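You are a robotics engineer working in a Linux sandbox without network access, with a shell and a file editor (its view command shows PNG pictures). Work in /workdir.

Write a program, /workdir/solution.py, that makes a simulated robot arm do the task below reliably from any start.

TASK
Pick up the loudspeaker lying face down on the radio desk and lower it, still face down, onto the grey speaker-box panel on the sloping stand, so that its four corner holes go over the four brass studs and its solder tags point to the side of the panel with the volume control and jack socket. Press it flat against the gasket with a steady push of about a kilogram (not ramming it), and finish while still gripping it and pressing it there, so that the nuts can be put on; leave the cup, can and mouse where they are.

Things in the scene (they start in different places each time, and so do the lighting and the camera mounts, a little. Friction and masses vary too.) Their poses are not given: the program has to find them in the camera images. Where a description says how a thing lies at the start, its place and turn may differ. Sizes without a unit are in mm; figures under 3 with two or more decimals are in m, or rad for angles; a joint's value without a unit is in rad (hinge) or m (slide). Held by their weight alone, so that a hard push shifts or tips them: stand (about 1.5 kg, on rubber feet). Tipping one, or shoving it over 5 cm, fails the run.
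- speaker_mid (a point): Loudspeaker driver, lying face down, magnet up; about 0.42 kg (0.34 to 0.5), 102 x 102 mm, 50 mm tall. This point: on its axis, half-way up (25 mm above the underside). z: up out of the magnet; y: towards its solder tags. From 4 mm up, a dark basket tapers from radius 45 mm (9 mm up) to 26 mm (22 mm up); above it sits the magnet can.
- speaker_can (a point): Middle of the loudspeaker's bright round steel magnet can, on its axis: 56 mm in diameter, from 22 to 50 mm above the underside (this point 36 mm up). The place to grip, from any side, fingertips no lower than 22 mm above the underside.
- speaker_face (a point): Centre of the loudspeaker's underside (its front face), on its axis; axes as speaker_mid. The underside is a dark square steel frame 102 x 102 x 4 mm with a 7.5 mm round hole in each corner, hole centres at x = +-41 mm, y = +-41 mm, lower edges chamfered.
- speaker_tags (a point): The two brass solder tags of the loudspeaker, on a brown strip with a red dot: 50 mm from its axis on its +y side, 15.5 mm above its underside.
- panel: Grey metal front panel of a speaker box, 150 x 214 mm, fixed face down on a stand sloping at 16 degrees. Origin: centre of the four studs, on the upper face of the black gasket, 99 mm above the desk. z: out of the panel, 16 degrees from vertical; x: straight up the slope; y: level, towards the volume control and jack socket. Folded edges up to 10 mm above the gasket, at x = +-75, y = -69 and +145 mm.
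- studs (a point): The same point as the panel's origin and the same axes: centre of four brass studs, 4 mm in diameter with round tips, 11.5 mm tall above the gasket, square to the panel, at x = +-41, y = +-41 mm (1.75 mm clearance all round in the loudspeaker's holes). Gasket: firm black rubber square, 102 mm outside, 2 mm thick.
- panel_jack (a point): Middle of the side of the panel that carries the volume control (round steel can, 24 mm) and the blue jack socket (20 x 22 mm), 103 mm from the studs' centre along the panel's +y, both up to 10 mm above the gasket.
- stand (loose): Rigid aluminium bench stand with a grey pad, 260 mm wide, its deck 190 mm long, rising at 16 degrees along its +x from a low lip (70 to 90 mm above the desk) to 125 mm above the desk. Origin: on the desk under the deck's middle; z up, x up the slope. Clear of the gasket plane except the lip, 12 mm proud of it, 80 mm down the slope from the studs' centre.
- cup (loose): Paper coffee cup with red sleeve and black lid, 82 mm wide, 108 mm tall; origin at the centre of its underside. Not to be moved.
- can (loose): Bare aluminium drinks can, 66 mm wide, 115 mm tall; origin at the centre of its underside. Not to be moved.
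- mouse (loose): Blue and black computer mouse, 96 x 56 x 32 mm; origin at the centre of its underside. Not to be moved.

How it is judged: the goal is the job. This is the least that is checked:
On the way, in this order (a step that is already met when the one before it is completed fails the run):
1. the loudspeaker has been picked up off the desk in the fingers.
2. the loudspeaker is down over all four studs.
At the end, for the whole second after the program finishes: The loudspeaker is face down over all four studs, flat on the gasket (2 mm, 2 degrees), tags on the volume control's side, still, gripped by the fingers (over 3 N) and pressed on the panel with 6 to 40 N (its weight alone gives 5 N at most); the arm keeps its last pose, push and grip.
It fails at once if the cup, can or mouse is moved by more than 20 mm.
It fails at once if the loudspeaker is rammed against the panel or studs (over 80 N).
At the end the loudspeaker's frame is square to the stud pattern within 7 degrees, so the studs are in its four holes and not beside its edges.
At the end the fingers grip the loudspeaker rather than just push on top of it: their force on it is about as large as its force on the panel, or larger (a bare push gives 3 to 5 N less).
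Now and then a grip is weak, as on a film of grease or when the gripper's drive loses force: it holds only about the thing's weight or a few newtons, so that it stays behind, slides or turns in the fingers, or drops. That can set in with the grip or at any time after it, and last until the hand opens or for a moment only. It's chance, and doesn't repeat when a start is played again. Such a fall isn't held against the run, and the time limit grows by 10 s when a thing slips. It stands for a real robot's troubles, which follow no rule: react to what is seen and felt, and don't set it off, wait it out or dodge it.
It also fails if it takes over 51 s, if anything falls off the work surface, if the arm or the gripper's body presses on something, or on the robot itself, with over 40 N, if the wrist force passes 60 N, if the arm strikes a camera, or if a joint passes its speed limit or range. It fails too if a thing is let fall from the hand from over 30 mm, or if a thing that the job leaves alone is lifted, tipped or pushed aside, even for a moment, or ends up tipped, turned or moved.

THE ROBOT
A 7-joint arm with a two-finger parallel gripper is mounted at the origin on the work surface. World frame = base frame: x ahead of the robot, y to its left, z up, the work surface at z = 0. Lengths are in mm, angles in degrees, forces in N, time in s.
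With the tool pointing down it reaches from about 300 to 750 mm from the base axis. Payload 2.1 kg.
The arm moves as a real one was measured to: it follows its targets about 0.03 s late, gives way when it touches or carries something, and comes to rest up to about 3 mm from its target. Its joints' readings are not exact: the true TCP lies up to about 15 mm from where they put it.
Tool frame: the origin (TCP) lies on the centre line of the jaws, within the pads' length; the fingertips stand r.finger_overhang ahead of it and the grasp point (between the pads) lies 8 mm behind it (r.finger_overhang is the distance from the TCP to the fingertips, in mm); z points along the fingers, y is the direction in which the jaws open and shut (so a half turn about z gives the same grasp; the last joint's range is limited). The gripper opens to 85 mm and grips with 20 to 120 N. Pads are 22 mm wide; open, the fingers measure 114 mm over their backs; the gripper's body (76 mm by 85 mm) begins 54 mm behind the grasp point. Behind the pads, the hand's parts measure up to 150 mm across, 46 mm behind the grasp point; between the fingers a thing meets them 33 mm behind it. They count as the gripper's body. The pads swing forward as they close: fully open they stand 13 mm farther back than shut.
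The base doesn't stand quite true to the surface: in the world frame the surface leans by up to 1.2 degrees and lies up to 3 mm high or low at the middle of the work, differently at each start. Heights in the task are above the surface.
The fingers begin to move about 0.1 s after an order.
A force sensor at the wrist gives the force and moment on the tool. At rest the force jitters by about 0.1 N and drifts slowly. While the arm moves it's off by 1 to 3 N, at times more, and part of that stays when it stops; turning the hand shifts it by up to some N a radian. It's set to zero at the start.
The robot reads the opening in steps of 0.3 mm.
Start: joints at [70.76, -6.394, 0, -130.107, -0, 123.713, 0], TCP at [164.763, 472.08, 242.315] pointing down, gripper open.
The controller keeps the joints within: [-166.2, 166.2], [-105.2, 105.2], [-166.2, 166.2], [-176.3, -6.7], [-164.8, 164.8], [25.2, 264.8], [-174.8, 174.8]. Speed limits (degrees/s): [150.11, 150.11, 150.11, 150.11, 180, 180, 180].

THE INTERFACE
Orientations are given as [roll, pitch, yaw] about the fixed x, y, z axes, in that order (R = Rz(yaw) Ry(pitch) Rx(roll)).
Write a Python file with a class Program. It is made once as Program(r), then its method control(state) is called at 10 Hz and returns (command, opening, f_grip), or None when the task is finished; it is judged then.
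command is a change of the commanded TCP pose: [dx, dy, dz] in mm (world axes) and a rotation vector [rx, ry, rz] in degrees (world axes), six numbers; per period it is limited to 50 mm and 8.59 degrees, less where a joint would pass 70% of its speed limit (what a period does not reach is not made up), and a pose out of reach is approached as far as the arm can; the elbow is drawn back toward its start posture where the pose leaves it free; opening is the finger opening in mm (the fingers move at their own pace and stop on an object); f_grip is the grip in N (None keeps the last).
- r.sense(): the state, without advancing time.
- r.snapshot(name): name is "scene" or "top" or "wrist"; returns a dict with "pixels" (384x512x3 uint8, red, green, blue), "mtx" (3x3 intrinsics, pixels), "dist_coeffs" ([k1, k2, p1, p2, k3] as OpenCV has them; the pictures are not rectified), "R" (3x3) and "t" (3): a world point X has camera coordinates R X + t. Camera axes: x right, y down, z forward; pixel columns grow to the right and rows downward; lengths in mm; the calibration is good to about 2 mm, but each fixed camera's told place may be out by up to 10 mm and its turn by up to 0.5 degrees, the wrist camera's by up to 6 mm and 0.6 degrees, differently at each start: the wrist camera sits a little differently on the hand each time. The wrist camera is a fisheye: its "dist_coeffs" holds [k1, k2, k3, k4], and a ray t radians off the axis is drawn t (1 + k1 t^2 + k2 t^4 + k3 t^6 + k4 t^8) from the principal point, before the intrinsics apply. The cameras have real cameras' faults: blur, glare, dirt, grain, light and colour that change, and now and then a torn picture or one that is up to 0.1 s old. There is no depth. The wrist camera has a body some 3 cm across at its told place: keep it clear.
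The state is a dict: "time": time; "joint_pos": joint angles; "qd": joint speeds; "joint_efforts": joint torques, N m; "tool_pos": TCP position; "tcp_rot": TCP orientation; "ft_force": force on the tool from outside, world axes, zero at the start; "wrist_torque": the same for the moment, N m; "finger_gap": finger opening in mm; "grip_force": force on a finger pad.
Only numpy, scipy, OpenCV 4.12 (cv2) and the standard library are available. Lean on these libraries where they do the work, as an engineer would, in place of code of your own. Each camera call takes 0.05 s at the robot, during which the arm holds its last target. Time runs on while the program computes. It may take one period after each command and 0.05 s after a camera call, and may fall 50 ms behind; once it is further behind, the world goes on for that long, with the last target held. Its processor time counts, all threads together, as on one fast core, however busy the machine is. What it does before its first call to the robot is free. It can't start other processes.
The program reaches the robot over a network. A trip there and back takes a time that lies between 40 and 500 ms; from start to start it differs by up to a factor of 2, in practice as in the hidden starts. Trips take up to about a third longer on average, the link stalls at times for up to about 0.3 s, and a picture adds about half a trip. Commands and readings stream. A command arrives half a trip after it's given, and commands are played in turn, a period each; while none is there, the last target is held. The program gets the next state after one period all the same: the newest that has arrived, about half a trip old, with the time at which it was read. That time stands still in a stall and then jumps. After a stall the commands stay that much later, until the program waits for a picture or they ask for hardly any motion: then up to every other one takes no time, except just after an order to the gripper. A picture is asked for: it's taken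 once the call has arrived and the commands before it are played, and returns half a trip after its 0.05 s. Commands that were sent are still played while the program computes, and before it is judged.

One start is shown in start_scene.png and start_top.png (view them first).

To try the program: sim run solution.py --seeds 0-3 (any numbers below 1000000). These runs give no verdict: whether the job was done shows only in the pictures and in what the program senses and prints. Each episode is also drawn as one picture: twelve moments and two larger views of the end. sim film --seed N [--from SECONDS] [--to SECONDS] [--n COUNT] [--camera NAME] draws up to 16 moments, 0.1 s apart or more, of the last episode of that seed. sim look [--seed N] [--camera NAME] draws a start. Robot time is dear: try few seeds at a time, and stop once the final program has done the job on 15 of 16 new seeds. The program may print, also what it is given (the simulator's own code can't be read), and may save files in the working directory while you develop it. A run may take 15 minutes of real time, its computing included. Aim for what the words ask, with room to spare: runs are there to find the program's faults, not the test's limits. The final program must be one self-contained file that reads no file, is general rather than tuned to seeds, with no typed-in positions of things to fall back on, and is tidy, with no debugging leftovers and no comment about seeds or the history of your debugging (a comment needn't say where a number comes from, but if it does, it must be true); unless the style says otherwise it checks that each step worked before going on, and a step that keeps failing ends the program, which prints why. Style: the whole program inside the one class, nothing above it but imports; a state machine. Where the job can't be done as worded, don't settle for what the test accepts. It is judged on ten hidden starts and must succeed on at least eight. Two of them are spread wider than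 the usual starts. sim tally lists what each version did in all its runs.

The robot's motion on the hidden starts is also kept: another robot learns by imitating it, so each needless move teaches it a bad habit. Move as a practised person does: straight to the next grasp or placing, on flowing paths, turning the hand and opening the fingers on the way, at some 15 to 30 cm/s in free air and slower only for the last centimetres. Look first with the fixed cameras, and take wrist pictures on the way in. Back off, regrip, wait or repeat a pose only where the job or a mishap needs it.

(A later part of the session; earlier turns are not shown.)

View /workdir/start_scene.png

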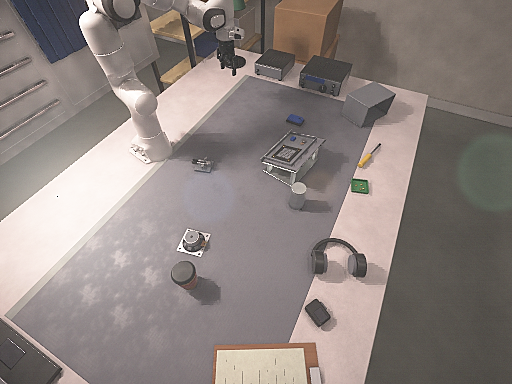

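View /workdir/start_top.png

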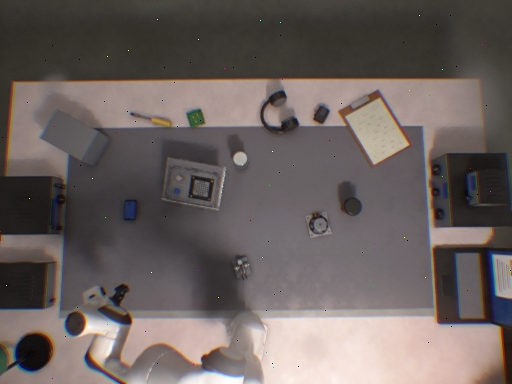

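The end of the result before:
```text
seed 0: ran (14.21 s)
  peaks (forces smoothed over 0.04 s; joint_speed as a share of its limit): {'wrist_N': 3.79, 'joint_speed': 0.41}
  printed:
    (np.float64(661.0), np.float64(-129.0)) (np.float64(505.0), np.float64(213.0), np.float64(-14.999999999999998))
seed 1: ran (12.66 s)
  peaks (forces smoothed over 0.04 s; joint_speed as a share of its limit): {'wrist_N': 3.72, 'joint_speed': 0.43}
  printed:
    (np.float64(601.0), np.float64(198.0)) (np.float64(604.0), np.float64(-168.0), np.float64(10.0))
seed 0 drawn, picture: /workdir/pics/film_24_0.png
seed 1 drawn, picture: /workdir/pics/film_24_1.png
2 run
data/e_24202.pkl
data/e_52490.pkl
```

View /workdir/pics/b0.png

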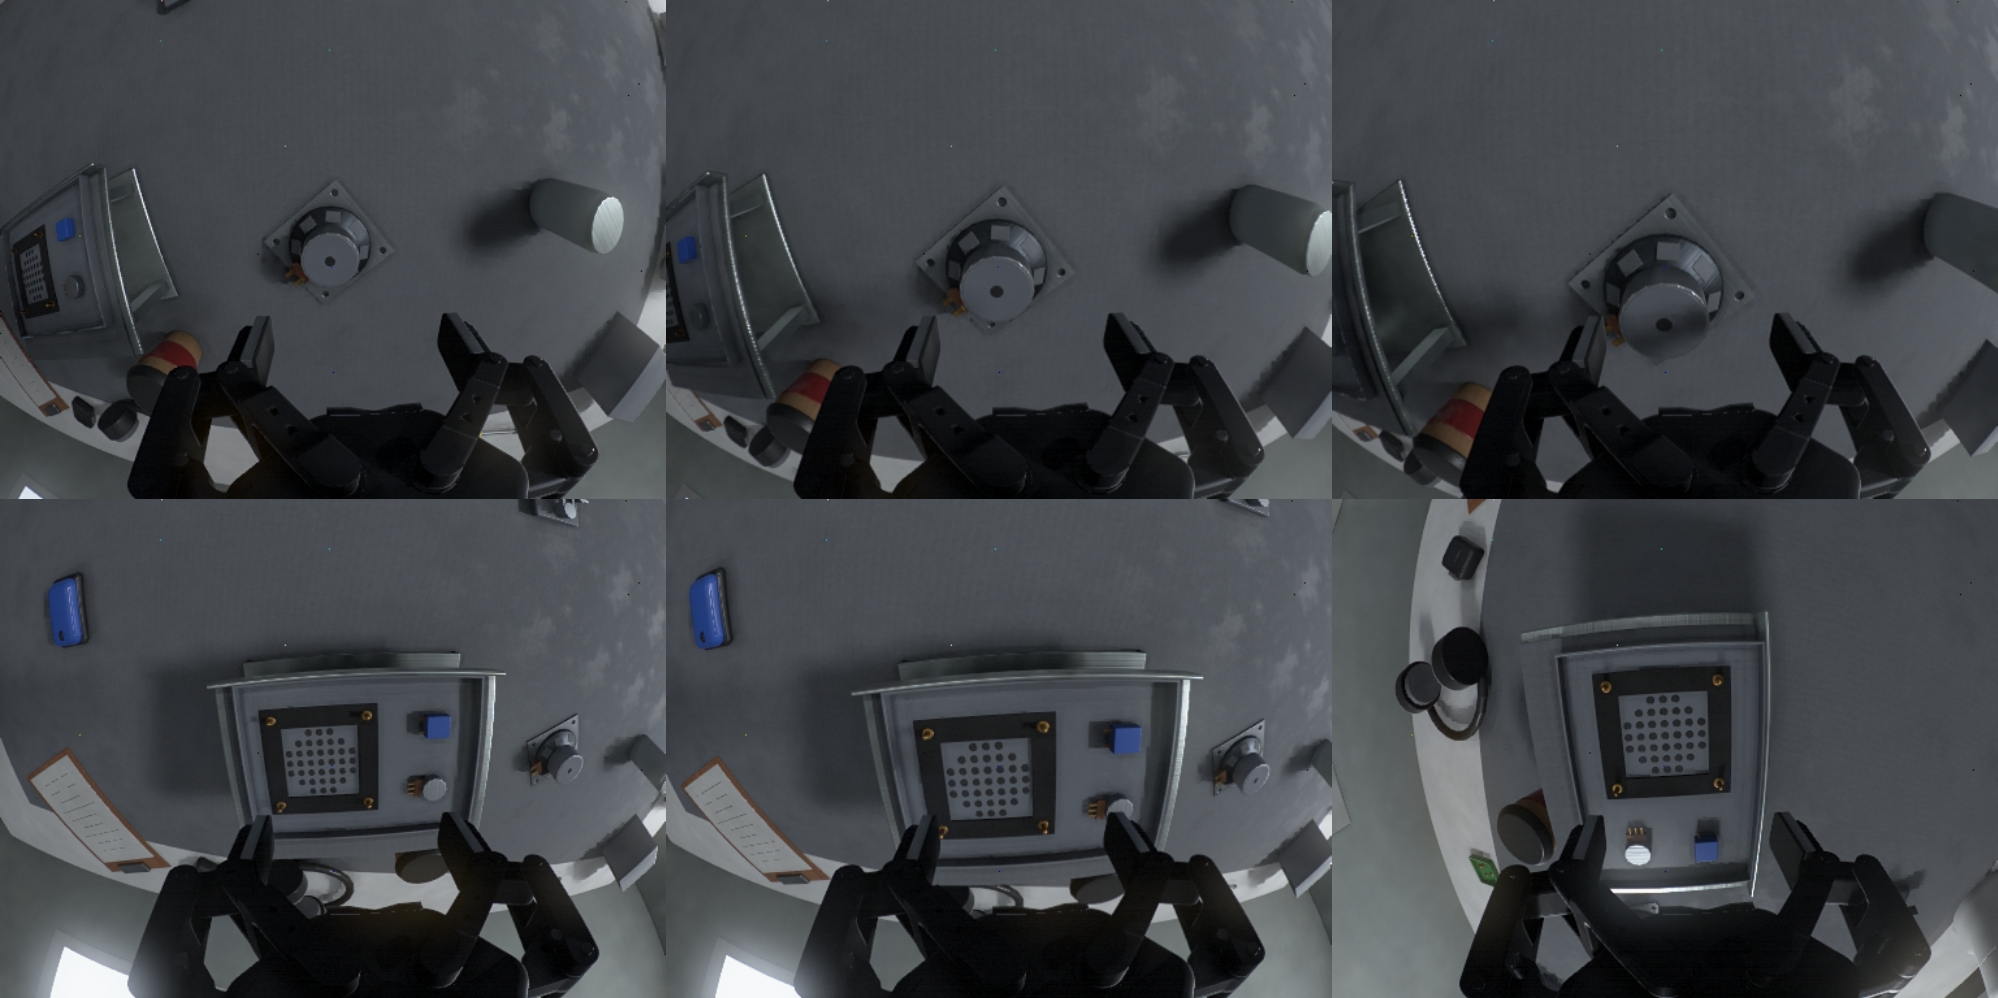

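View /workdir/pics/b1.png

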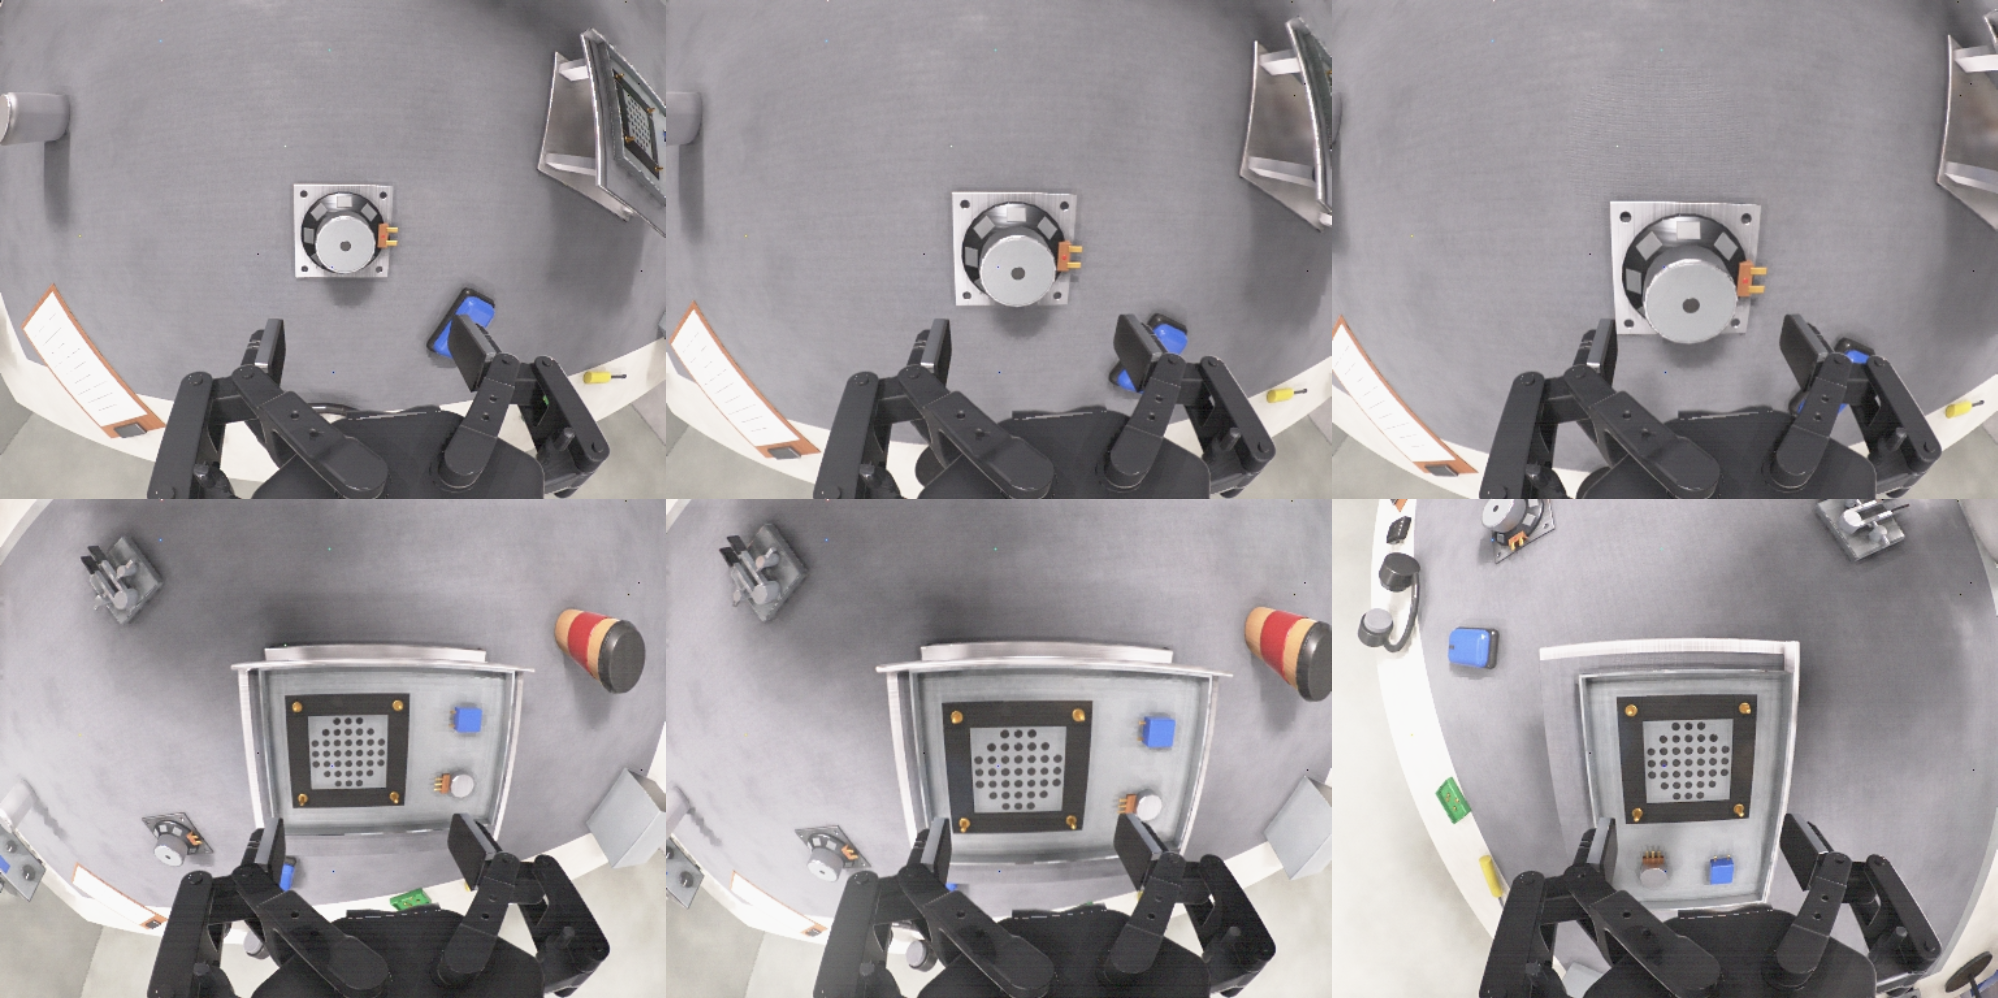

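```bash
cd /workdir; cat > dev/m3.py <<'E'
import pickle,numpy as np,cv2
from scipy.spatial.transform import Rotation as Ro
def pw(c,X): return cv2.fisheye.projectPoints((np.array(X,float)@c['R'].T+c['t'])[None],np.zeros(3),np.zeros(3),c['mtx'],c['dist_coeffs'])[0][0]
ims=[]
for s in range(12):
    d=pickle.load(open(f'data/s{s}.pkl','rb'));c=d['wrist'];st=d['state']
    Rt=Ro.from_euler('xyz',st['tcp_rot'],degrees=True).as_matrix()
    print(np.round(Rt.T@(-c['R'].T@c['t']-st['tool_pos']),2))
    im=c['pixels'][220:320,160:410,::-1]; im=(255*(im/255.)**.5).astype(np.uint8)
    im=cv2.resize(im,None,fx=3.6,fy=3.6,interpolation=cv2.INTER_CUBIC)
    for y in (-42.7,42.7):
        X=np.array([[-11,y,-39],[-11,y,-2],[11,y,-2],[11,y,-39]])@Rt.T+st['tool_pos']
        cv2.polylines(im,[((pw(c,X)-[160,220]+.5)*3.6).astype(np.int32)],True,(0,255,0),1)
    ims.append(im)
cv2.imwrite('pics/a.png',np.vstack([np.hstack(ims[i*2:i*2+2]) for i in range(5)]))
E
python3 dev/m3.py
```

View /workdir/pics/a.png

```text
[ -85.49   18.47 -130.81]
[ -85.49   18.48 -130.81]
[ -85.48   18.49 -130.81]
[ -85.49   18.48 -130.81]
[ -85.49   18.47 -130.81]
[ -85.48   18.49 -130.81]
[ -85.49   18.48 -130.81]
[ -85.49   18.47 -130.82]
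[ -85.49   18.49 -130.81]
[ -85.48   18.48 -130.8 ]
[ -85.49   18.48 -130.81]
[ -85.49   18.49 -130.81]
```

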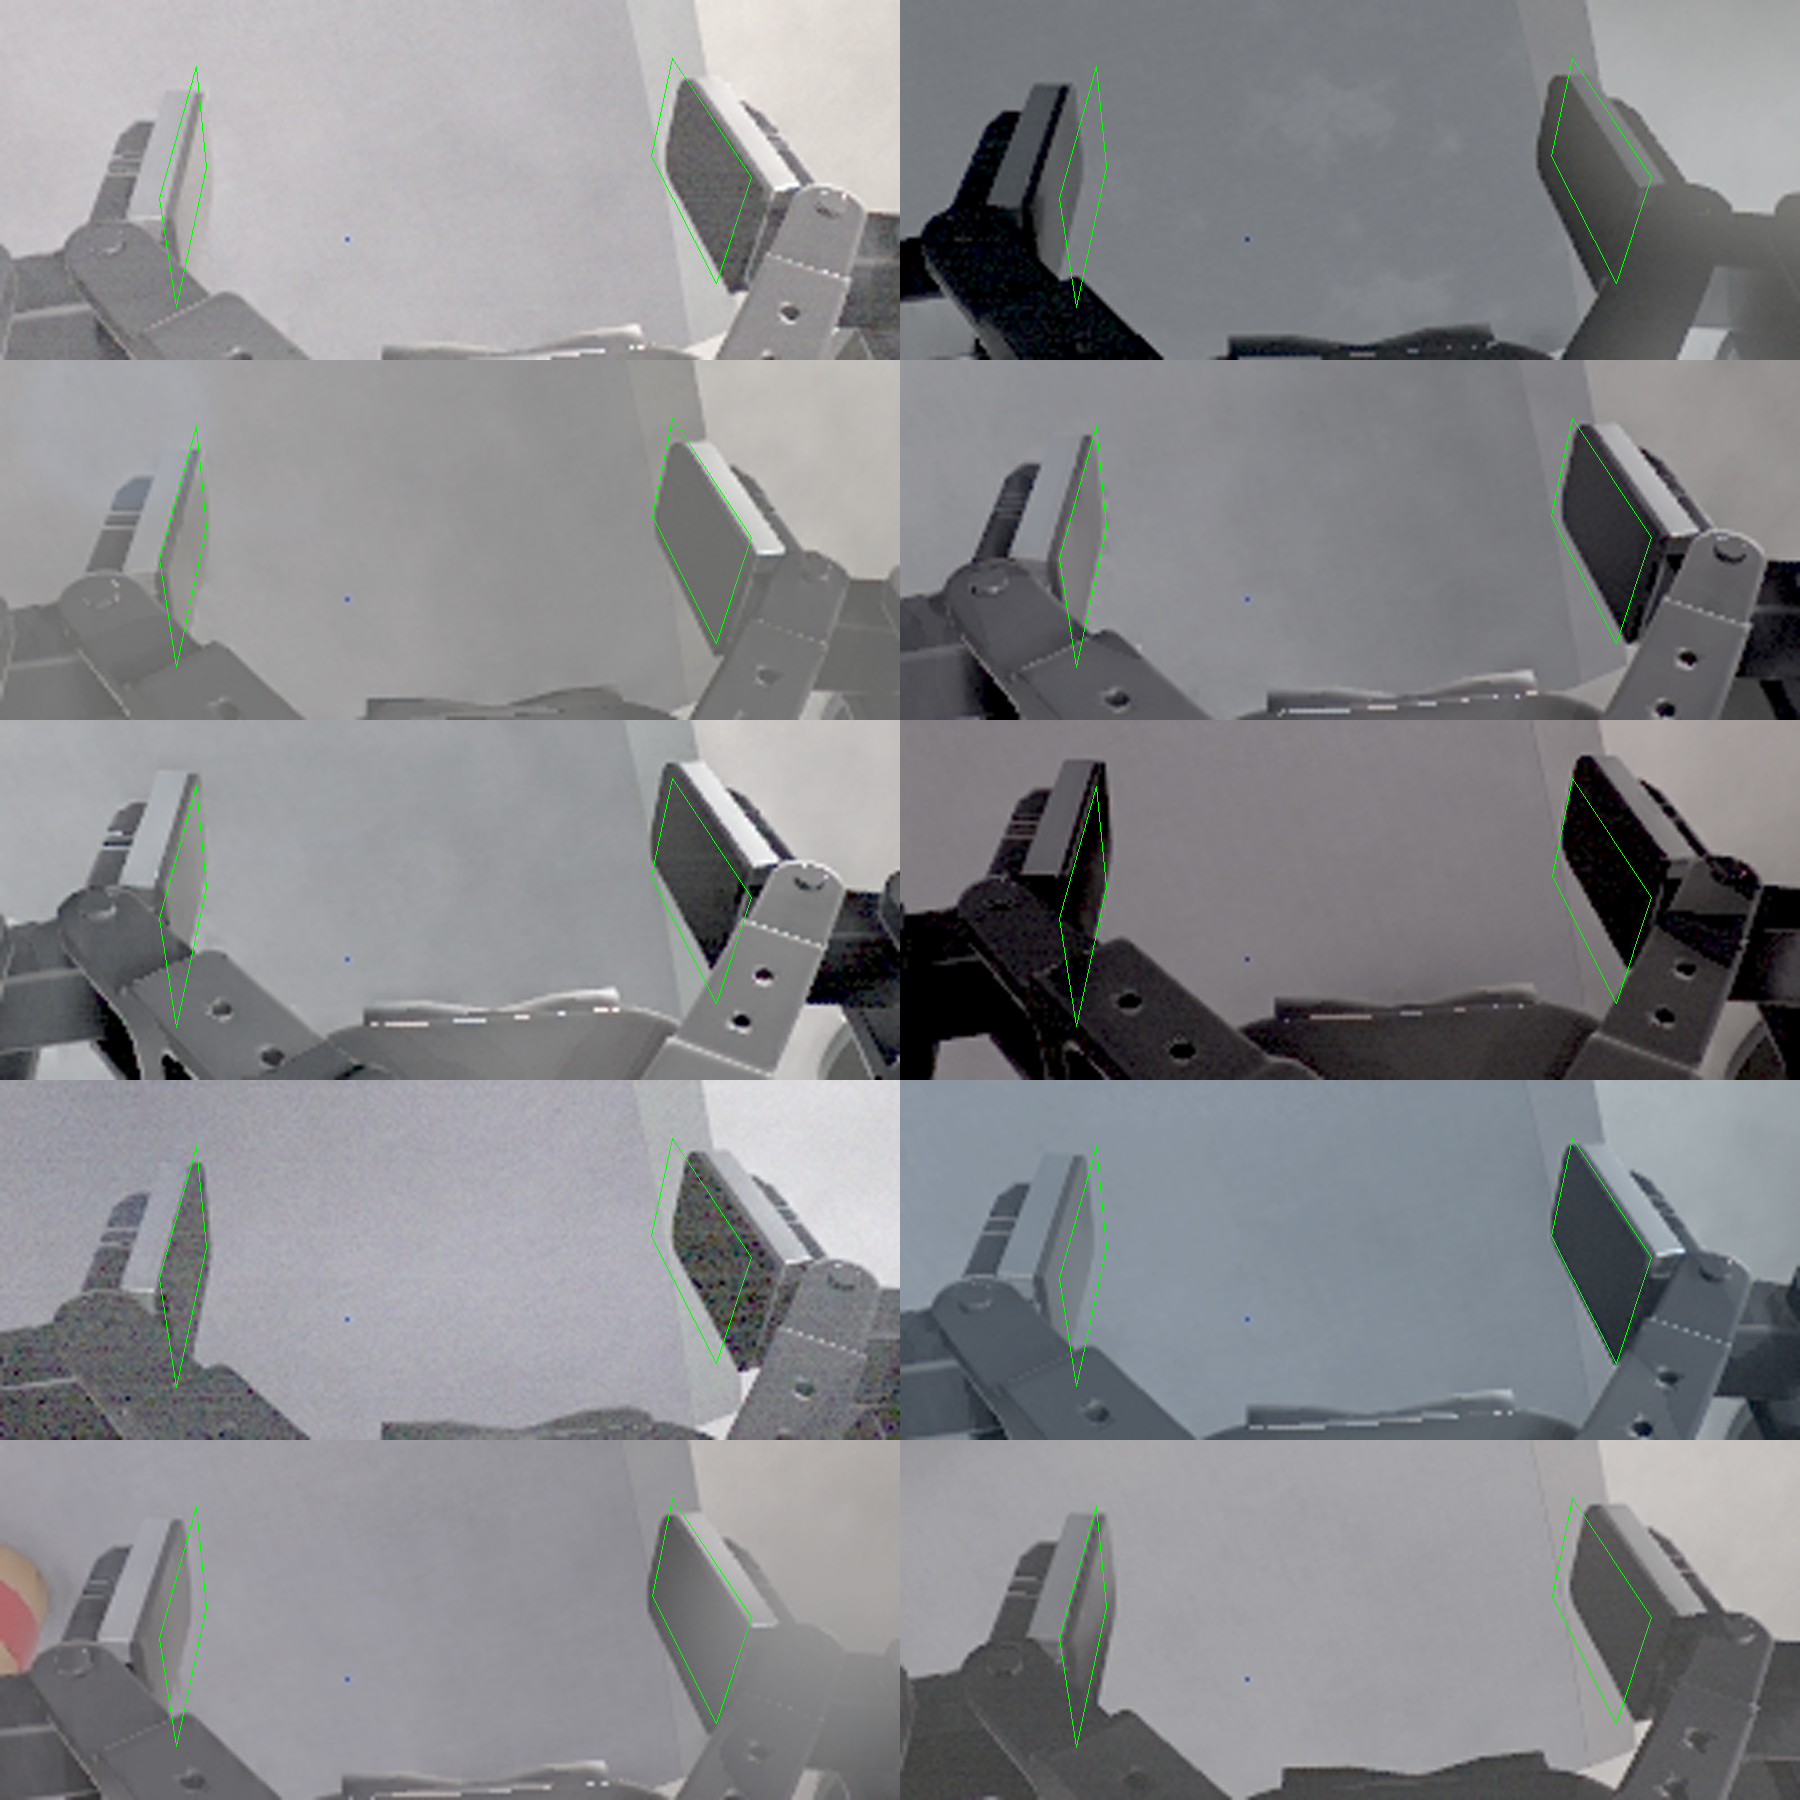

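```bash
cd /workdir; cat > dev/m4.py <<'E'
import pickle,numpy as np,cv2,glob,sys
sys.path.insert(0,'dev')
from scipy.spatial.transform import Rotation as Ro
log,pics=pickle.load(open('data/e_52490.pkl','rb'))
ims=[cv2.resize(pics[2][0]['pixels'][140:290,195:355,::-1],None,fx=6,fy=6,interpolation=cv2.INTER_CUBIC),cv2.resize(pics[4][0]['pixels'][130:280,190:350,::-1],None,fx=6,fy=6,interpolation=cv2.INTER_CUBIC)]
log1,pics=pickle.load(open('data/e_24202.pkl','rb'))
ims2=[cv2.resize(pics[2][0]['pixels'][140:290,175:335,::-1],None,fx=6,fy=6,interpolation=cv2.INTER_CUBIC),cv2.resize(pics[4][0]['pixels'][130:280,170:330,::-1],None,fx=6,fy=6,interpolation=cv2.INTER_CUBIC)]
cv2.imwrite('pics/a.png',np.vstack([np.hstack(ims),cv2.convertScaleAbs(np.hstack(ims2),alpha=2)]))
np.set_printoptions(precision=2,suppress=True,linewidth=200)
for st,p,R in log[:75]:
    Rt=Ro.from_euler('xyz',st['tcp_rot'],degrees=True)
    print('%.2f'%st['time'],p,st['tool_pos']-p,(Rt*Ro.from_matrix(R).inv()).as_rotvec(degrees=True),st['ft_force'],st['wrist_torque'])
E
python3 dev/m4.py
```

View /workdir/pics/a.png

```text
0.00 [164.59 471.28 241.66] [0. 0. 0.] [ 0. -0. -0.] [0. 0. 0.] [-0. -0. -0.]
0.20 [165.28 470.44 241.6 ] [-0.64  0.82  0.06] [0.   0.   0.09] [-0.33  0.13 -0.13] [-0.    0.02 -0.01]
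0.27 [167.32 467.97 241.43] [-2.25  3.14  0.23] [0.   0.   0.32] [-0.33 -0.05 -0.11] [0.01 0.01 0.01]
0.40 [170.65 463.95 241.15] [-2.64  4.94 -0.1 ] [-0.07  0.05  0.35] [-0.54  0.49  0.19] [ 0.04  0.02 -0.  ]
0.50 [175.19 458.45 240.77] [-3.71  6.19 -0.08] [-0.12  0.11  0.44] [-0.34  0.44 -0.07] [ 0.03  0.02 -0.  ]
0.60 [180.91 451.54 240.29] [-4.78  7.24  0.42] [-0.08  0.13  0.52] [-0.65  0.25 -0.01] [ 0.03  0.01 -0.  ]
0.70 [187.72 443.3  239.72] [-5.63  8.2   0.62] [-0.09  0.13  0.61] [-0.8   0.35 -0.07] [ 0.03  0.02 -0.01]
0.80 [195.57 433.81 239.06] [-6.81  9.81  0.61] [-0.09  0.12  0.85] [ 0.88 -0.93 -0.54] [-0.1  -0.11  0.  ]
0.91 [204.41 423.13 238.32] [-10.78  14.34   0.92] [-0.06  0.15  1.37] [-1.05  0.76 -0.37] [0.09 0.08 0.  ]
1.00 [214.16 411.33 237.5 ] [-12.75  16.88   0.83] [-0.15  0.15  1.52] [-0.47  0.84 -0.62] [ 0.07  0.05 -0.  ]
1.10 [224.77 398.51 236.61] [-12.03  16.86   1.06] [-0.12  0.13  1.49] [ 0.42  0.08 -0.33] [-0.   -0.03 -0.01]
1.20 [236.17 384.72 235.65] [-13.26  17.87   1.43] [-0.08  0.14  1.64] [ 0.68  0.68 -0.29] [ 0.02 -0.01  0.  ]
1.31 [248.31 370.04 234.63] [-13.92  18.3    1.34] [-0.1   0.13  1.64] [-1.16  0.77 -0.44] [0.04 0.02 0.  ]
1.40 [261.12 354.55 233.56] [-15.46  20.44   1.34] [-0.1   0.13  1.87] [ 0.12  1.28 -0.46] [ 0.04 -0.01 -0.  ]
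1.50 [274.54 338.32 232.43] [-15.88  21.07   1.45] [-0.08  0.14  1.96] [ 0.52  0.95 -0.16] [ 0.04 -0.02 -0.  ]
1.60 [288.52 321.42 231.26] [-16.72  21.85   1.62] [-0.06  0.14  2.05] [0.41 0.87 0.01] [ 0.03 -0.02 -0.  ]
1.70 [302.98 303.93 230.05] [-17.5   22.62   1.65] [-0.05  0.13  2.13] [ 0.23  0.17 -0.2 ] [ 0.03 -0.01 -0.01]
1.80 [317.87 285.92 228.8 ] [-17.98  23.17   1.63] [-0.04  0.13  2.19] [ 0.02  0.31 -0.31] [ 0.02 -0.01 -0.  ]
1.90 [333.13 267.47 227.52] [-18.42  23.61   1.66] [-0.03  0.13  2.25] [ 0.9  -0.25 -0.09] [ 0.02 -0.04 -0.  ]
2.00 [348.7  248.65 226.21] [-18.89  24.02   1.71] [-0.01  0.12  2.3 ] [ 0.54  0.01 -0.06] [ 0.03 -0.02 -0.  ]
2.10 [364.51 229.53 224.88] [-19.6   24.21   2.11] [0.05 0.08 2.34] [0.54 0.05 0.34] [ 0.03 -0.04  0.01]
2.20 [380.5  210.19 223.54] [-20.78  23.92   2.58] [0.14 0.03 2.38] [-0.25 -0.23  0.12] [ 0.03 -0.02 -0.01]
2.30 [396.62 190.7  222.19] [-21.48  23.82   2.24] [ 0.16 -0.01  2.4 ] [0.64 0.52 0.43] [ 0.02 -0.02 -0.01]
2.40 [412.79 171.14 220.83] [-21.34  24.23   1.94] [ 0.14 -0.02  2.41] [ 1.  -0.2 -0.7] [ 0.03 -0.04 -0.01]
2.50 [428.97 151.58 219.47] [-21.17  24.25   1.94] [ 0.09 -0.06  2.43] [ 0.76 -0.19 -0.42] [ 0.03 -0.05 -0.01]
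2.61 [445.09 132.09 218.12] [-19.72  21.82   1.95] [-0.07 -0.15  2.27] [ 1.   -0.7  -0.34] [-0.   -0.05 -0.01]
2.70 [461.08 112.75 216.78] [-21.12  23.07   2.07] [-0.12 -0.18  2.44] [ 1.04  0.12 -0.82] [ 0.02 -0.04 -0.  ]
2.80 [476.89  93.63 215.45] [-21.03  22.97   1.97] [-0.11 -0.18  2.41] [ 1.77 -0.58 -0.93] [ 0.02 -0.05 -0.01]
2.90 [492.46  74.81 214.14] [-20.77  22.65   1.85] [-0.14 -0.19  2.38] [ 1.67 -1.02  0.17] [ 0.02 -0.07 -0.  ]
3.00 [507.71  56.36 212.86] [-20.47  22.22   1.79] [-0.15 -0.2   2.33] [ 0.92 -1.77  0.24] [ 0.02 -0.07 -0.02]
3.10 [522.61  38.35 211.61] [-19.87  21.74   1.73] [-0.15 -0.27  2.27] [ 2.   -0.03  0.27] [ 0.01 -0.08 -0.02]
3.21 [537.07  20.86 210.4 ] [-17.79  19.69   1.32] [-0.17 -0.38  2.04] [ 1.24 -1.44 -0.09] [ 0.   -0.08 -0.  ]
3.30 [551.04   3.96 209.23] [-18.58  20.47   1.13] [-0.2  -0.37  2.13] [ 1.51 -1.26 -0.52] [ 0.   -0.06 -0.02]
3.41 [564.47 -12.27 208.1 ] [-16.76  18.32   1.08] [-0.22 -0.36  1.89] [ 0.93 -1.29  0.13] [-0.   -0.08 -0.02]
3.50 [577.28 -27.76 207.03] [-17.21  18.73   1.18] [-0.24 -0.35  1.95] [ 2.06 -0.78 -0.58] [-0.01 -0.08 -0.03]
3.60 [589.42 -42.44 206.01] [-16.46  17.43   1.04] [-0.27 -0.34  1.84] [ 1.07 -1.32 -0.96] [-0.03 -0.07 -0.02]
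3.70 [600.82 -56.23 205.05] [-15.6   16.23   0.91] [-0.29 -0.33  1.72] [ 1.67 -1.65  0.11] [-0.01 -0.09 -0.02]
3.80 [611.43 -69.06 204.16] [-14.62  15.24   0.82] [-0.3  -0.31  1.6 ] [ 1.92 -1.63  0.33] [-0.01 -0.09 -0.02]
3.90 [621.18 -80.85 203.34] [-13.56  14.06   0.72] [-0.31 -0.3   1.47] [ 1.82 -1.69 -0.72] [-0.01 -0.09 -0.02]
4.01 [630.01 -91.53 202.6 ] [-11.62  11.74   0.52] [-0.3  -0.28  1.27] [ 1.76 -1.05 -0.22] [-0.02 -0.1  -0.02]
4.10 [ 637.87 -101.03  201.94] [-11.17  11.23   0.45] [-0.28 -0.27  1.32] [ 1.9  -1.96 -0.1 ] [-0.03 -0.09 -0.02]
4.20 [ 644.68 -109.27  201.37] [-9.83  9.66  0.33] [-0.27 -0.25  1.16] [ 2.15 -2.01  0.36] [-0.02 -0.1  -0.02]
4.30 [ 650.39 -116.17  200.89] [-8.38  8.1   0.22] [-0.27 -0.23  0.99] [ 2.03 -1.84 -0.11] [-0.03 -0.12 -0.02]
4.40 [ 654.94 -121.67  200.51] [-6.83  6.5   0.11] [-0.27 -0.21  0.81] [ 1.4  -1.54 -0.2 ] [-0.03 -0.09 -0.02]
4.50 [ 658.27 -125.69  200.23] [-5.18  4.73 -0.01] [-0.25 -0.2   0.6 ] [ 1.84 -1.85 -0.27] [-0.05 -0.11 -0.02]
4.60 [ 660.31 -128.16  200.06] [-3.35  3.1  -0.13] [-0.15 -0.2   0.38] [ 1.94 -1.63 -0.13] [-0.04 -0.11 -0.02]
4.70 [ 661. -129.  200.] [-1.36  1.58 -0.26] [ 0.01 -0.22  0.14] [ 1.74 -1.93  0.05] [-0.03 -0.11 -0.02]
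4.80 [ 661. -129.  200.] [-0.13  0.33 -0.32] [ 0.03 -0.21  0.01] [ 1.71 -1.9  -0.37] [-0.06 -0.1  -0.02]
4.90 [ 661. -129.  200.] [ 0.21  0.37 -0.43] [ 0.01 -0.18  0.  ] [ 1.72 -1.77 -0.09] [-0.04 -0.09 -0.01]
5.17 [ 661.   -129.    189.06] [0.16 0.44 9.55] [ 0.03 -0.08 -0.01] [ 1.57 -2.44  1.28] [-0.06 -0.12 -0.01]
5.28 [ 661. -129.  165.] [-1.08  1.35 24.84] [0.16 0.14 0.  ] [ 1.6  -2.08  3.25] [-0.02 -0.08 -0.02]
5.38 [ 661.   -129.    140.94] [-1.66  0.82 22.46] [ 0.05  0.28 -0.04] [ 1.52 -1.54  1.13] [-0.03 -0.08 -0.02]
5.47 [ 661. -129.  130.] [-1.4  -0.06  4.43] [-0.21  0.32 -0.04] [ 1.06 -1.88 -3.16] [-0.01 -0.08 -0.03]
5.58 [ 661. -129.  130.] [ 0.32  0.14 -9.47] [-0.25  0.05  0.01] [ 2.16 -1.66 -3.38] [-0.02 -0.16 -0.02]
5.67 [ 661. -129.  130.] [ 1.65  0.5  -2.13] [-0.06 -0.33  0.  ] [ 2.41 -1.83  0.74] [-0.04 -0.14 -0.02]
5.90 [ 661.   -129.    122.97] [-0.82  0.54  6.86] [ 0.08  0.08 -0.  ] [ 1.56 -2.53  0.94] [-0.06 -0.07 -0.02]
6.00 [ 661.  -129.   107.5] [-0.54  1.25 14.64] [0.07 0.08 0.01] [ 2.45 -1.13  1.91] [-0.02 -0.12 -0.03]
6.10 [ 661.   -129.     92.03] [-1.05  1.06 14.6 ] [ 0.07  0.15 -0.02] [ 1.86 -1.27  0.83] [-0.03 -0.09 -0.03]
6.19 [ 661. -129.   85.] [-1.06  0.46  5.26] [ 0.02  0.14 -0.04] [ 1.5  -2.5  -1.11] [-0.05 -0.08 -0.02]
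6.30 [ 661. -129.   85.] [-0.22  0.46 -4.88] [-0.03  0.01  0.  ] [ 1.58 -1.88 -2.02] [-0.02 -0.11 -0.02]
6.40 [ 661. -129.   85.] [ 0.91  0.47 -2.26] [-0.06 -0.22  0.  ] [ 1.78 -1.82 -0.21] [-0.04 -0.12 -0.02]
6.63 [ 661.  -129.    90.8] [ 0.05  0.34 -5.14] [ 0.01 -0.1  -0.  ] [ 1.53 -1.73 -0.59] [-0.03 -0.06 -0.02]
6.73 [ 661.   -129.    106.09] [  1.15   0.46 -16.36] [-0.08 -0.28  0.01] [ 1.73 -2.01 -2.41] [-0.03 -0.1  -0.02]
6.83 [ 661.   -129.    127.71] [  1.93   0.4  -21.59] [-0.1  -0.39  0.01] [ 2.36 -2.19 -2.02] [-0.03 -0.12 -0.03]
6.93 [ 661.  -129.   152.5] [  1.76   0.31 -20.06] [-0.03 -0.44  0.01] [ 1.87 -1.74  0.66] [-0.04 -0.11 -0.02]
7.04 [ 661.   -129.    177.29] [  0.96   0.42 -17.44] [ 0.   -0.41  0.01] [ 1.67 -2.19  0.56] [-0.04 -0.09 -0.03]
7.13 [ 661.   -129.    198.91] [  1.     0.56 -17.71] [-0.01 -0.41  0.02] [ 1.52 -1.54  0.66] [-0.03 -0.1  -0.03]
7.23 [ 661.  -129.   214.2] [  0.96   0.68 -11.58] [-0.   -0.39  0.01] [ 2.03 -0.89  0.47] [-0.04 -0.12 -0.03]
7.33 [ 661. -129.  220.] [ 0.45  0.65 -1.96] [ 0.03 -0.31  0.01] [ 1.97 -1.98  1.62] [-0.04 -0.09 -0.02]
7.43 [ 659.95 -127.07  220.02] [ 1.15 -1.21  2.79] [ 0.06 -0.11  0.06] [ 2.13 -2.2   1.16] [-0.08 -0.11 -0.01]
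7.53 [ 656.93 -121.49  220.08] [ 2.99 -4.91  0.09] [0.14 0.33 0.18] [ 2.28 -2.22 -0.22] [-0.09 -0.1  -0.02]
7.63 [ 652.12 -112.63  220.18] [ 6.49 -8.29 -2.02] [0.21 0.46 0.3 ] [ 2.38 -2.52 -0.86] [-0.1  -0.16 -0.02]
7.73 [ 645.71 -100.82  220.32] [  7.98 -10.52  -0.77] [0.26 0.57 0.41] [ 2.06 -1.97 -0.06] [-0.09 -0.13 -0.02]
7.84 [637.89 -86.42 220.48] [  8.07 -10.67   1.05] [0.28 0.64 0.46] [ 2.36 -2.15  0.62] [-0.08 -0.09 -0.02]
7.93 [628.85 -69.76 220.67] [  9.77 -13.37   0.71] [0.31 0.81 0.6 ] [ 2.   -1.23  0.64] [-0.07 -0.08 -0.01]
```

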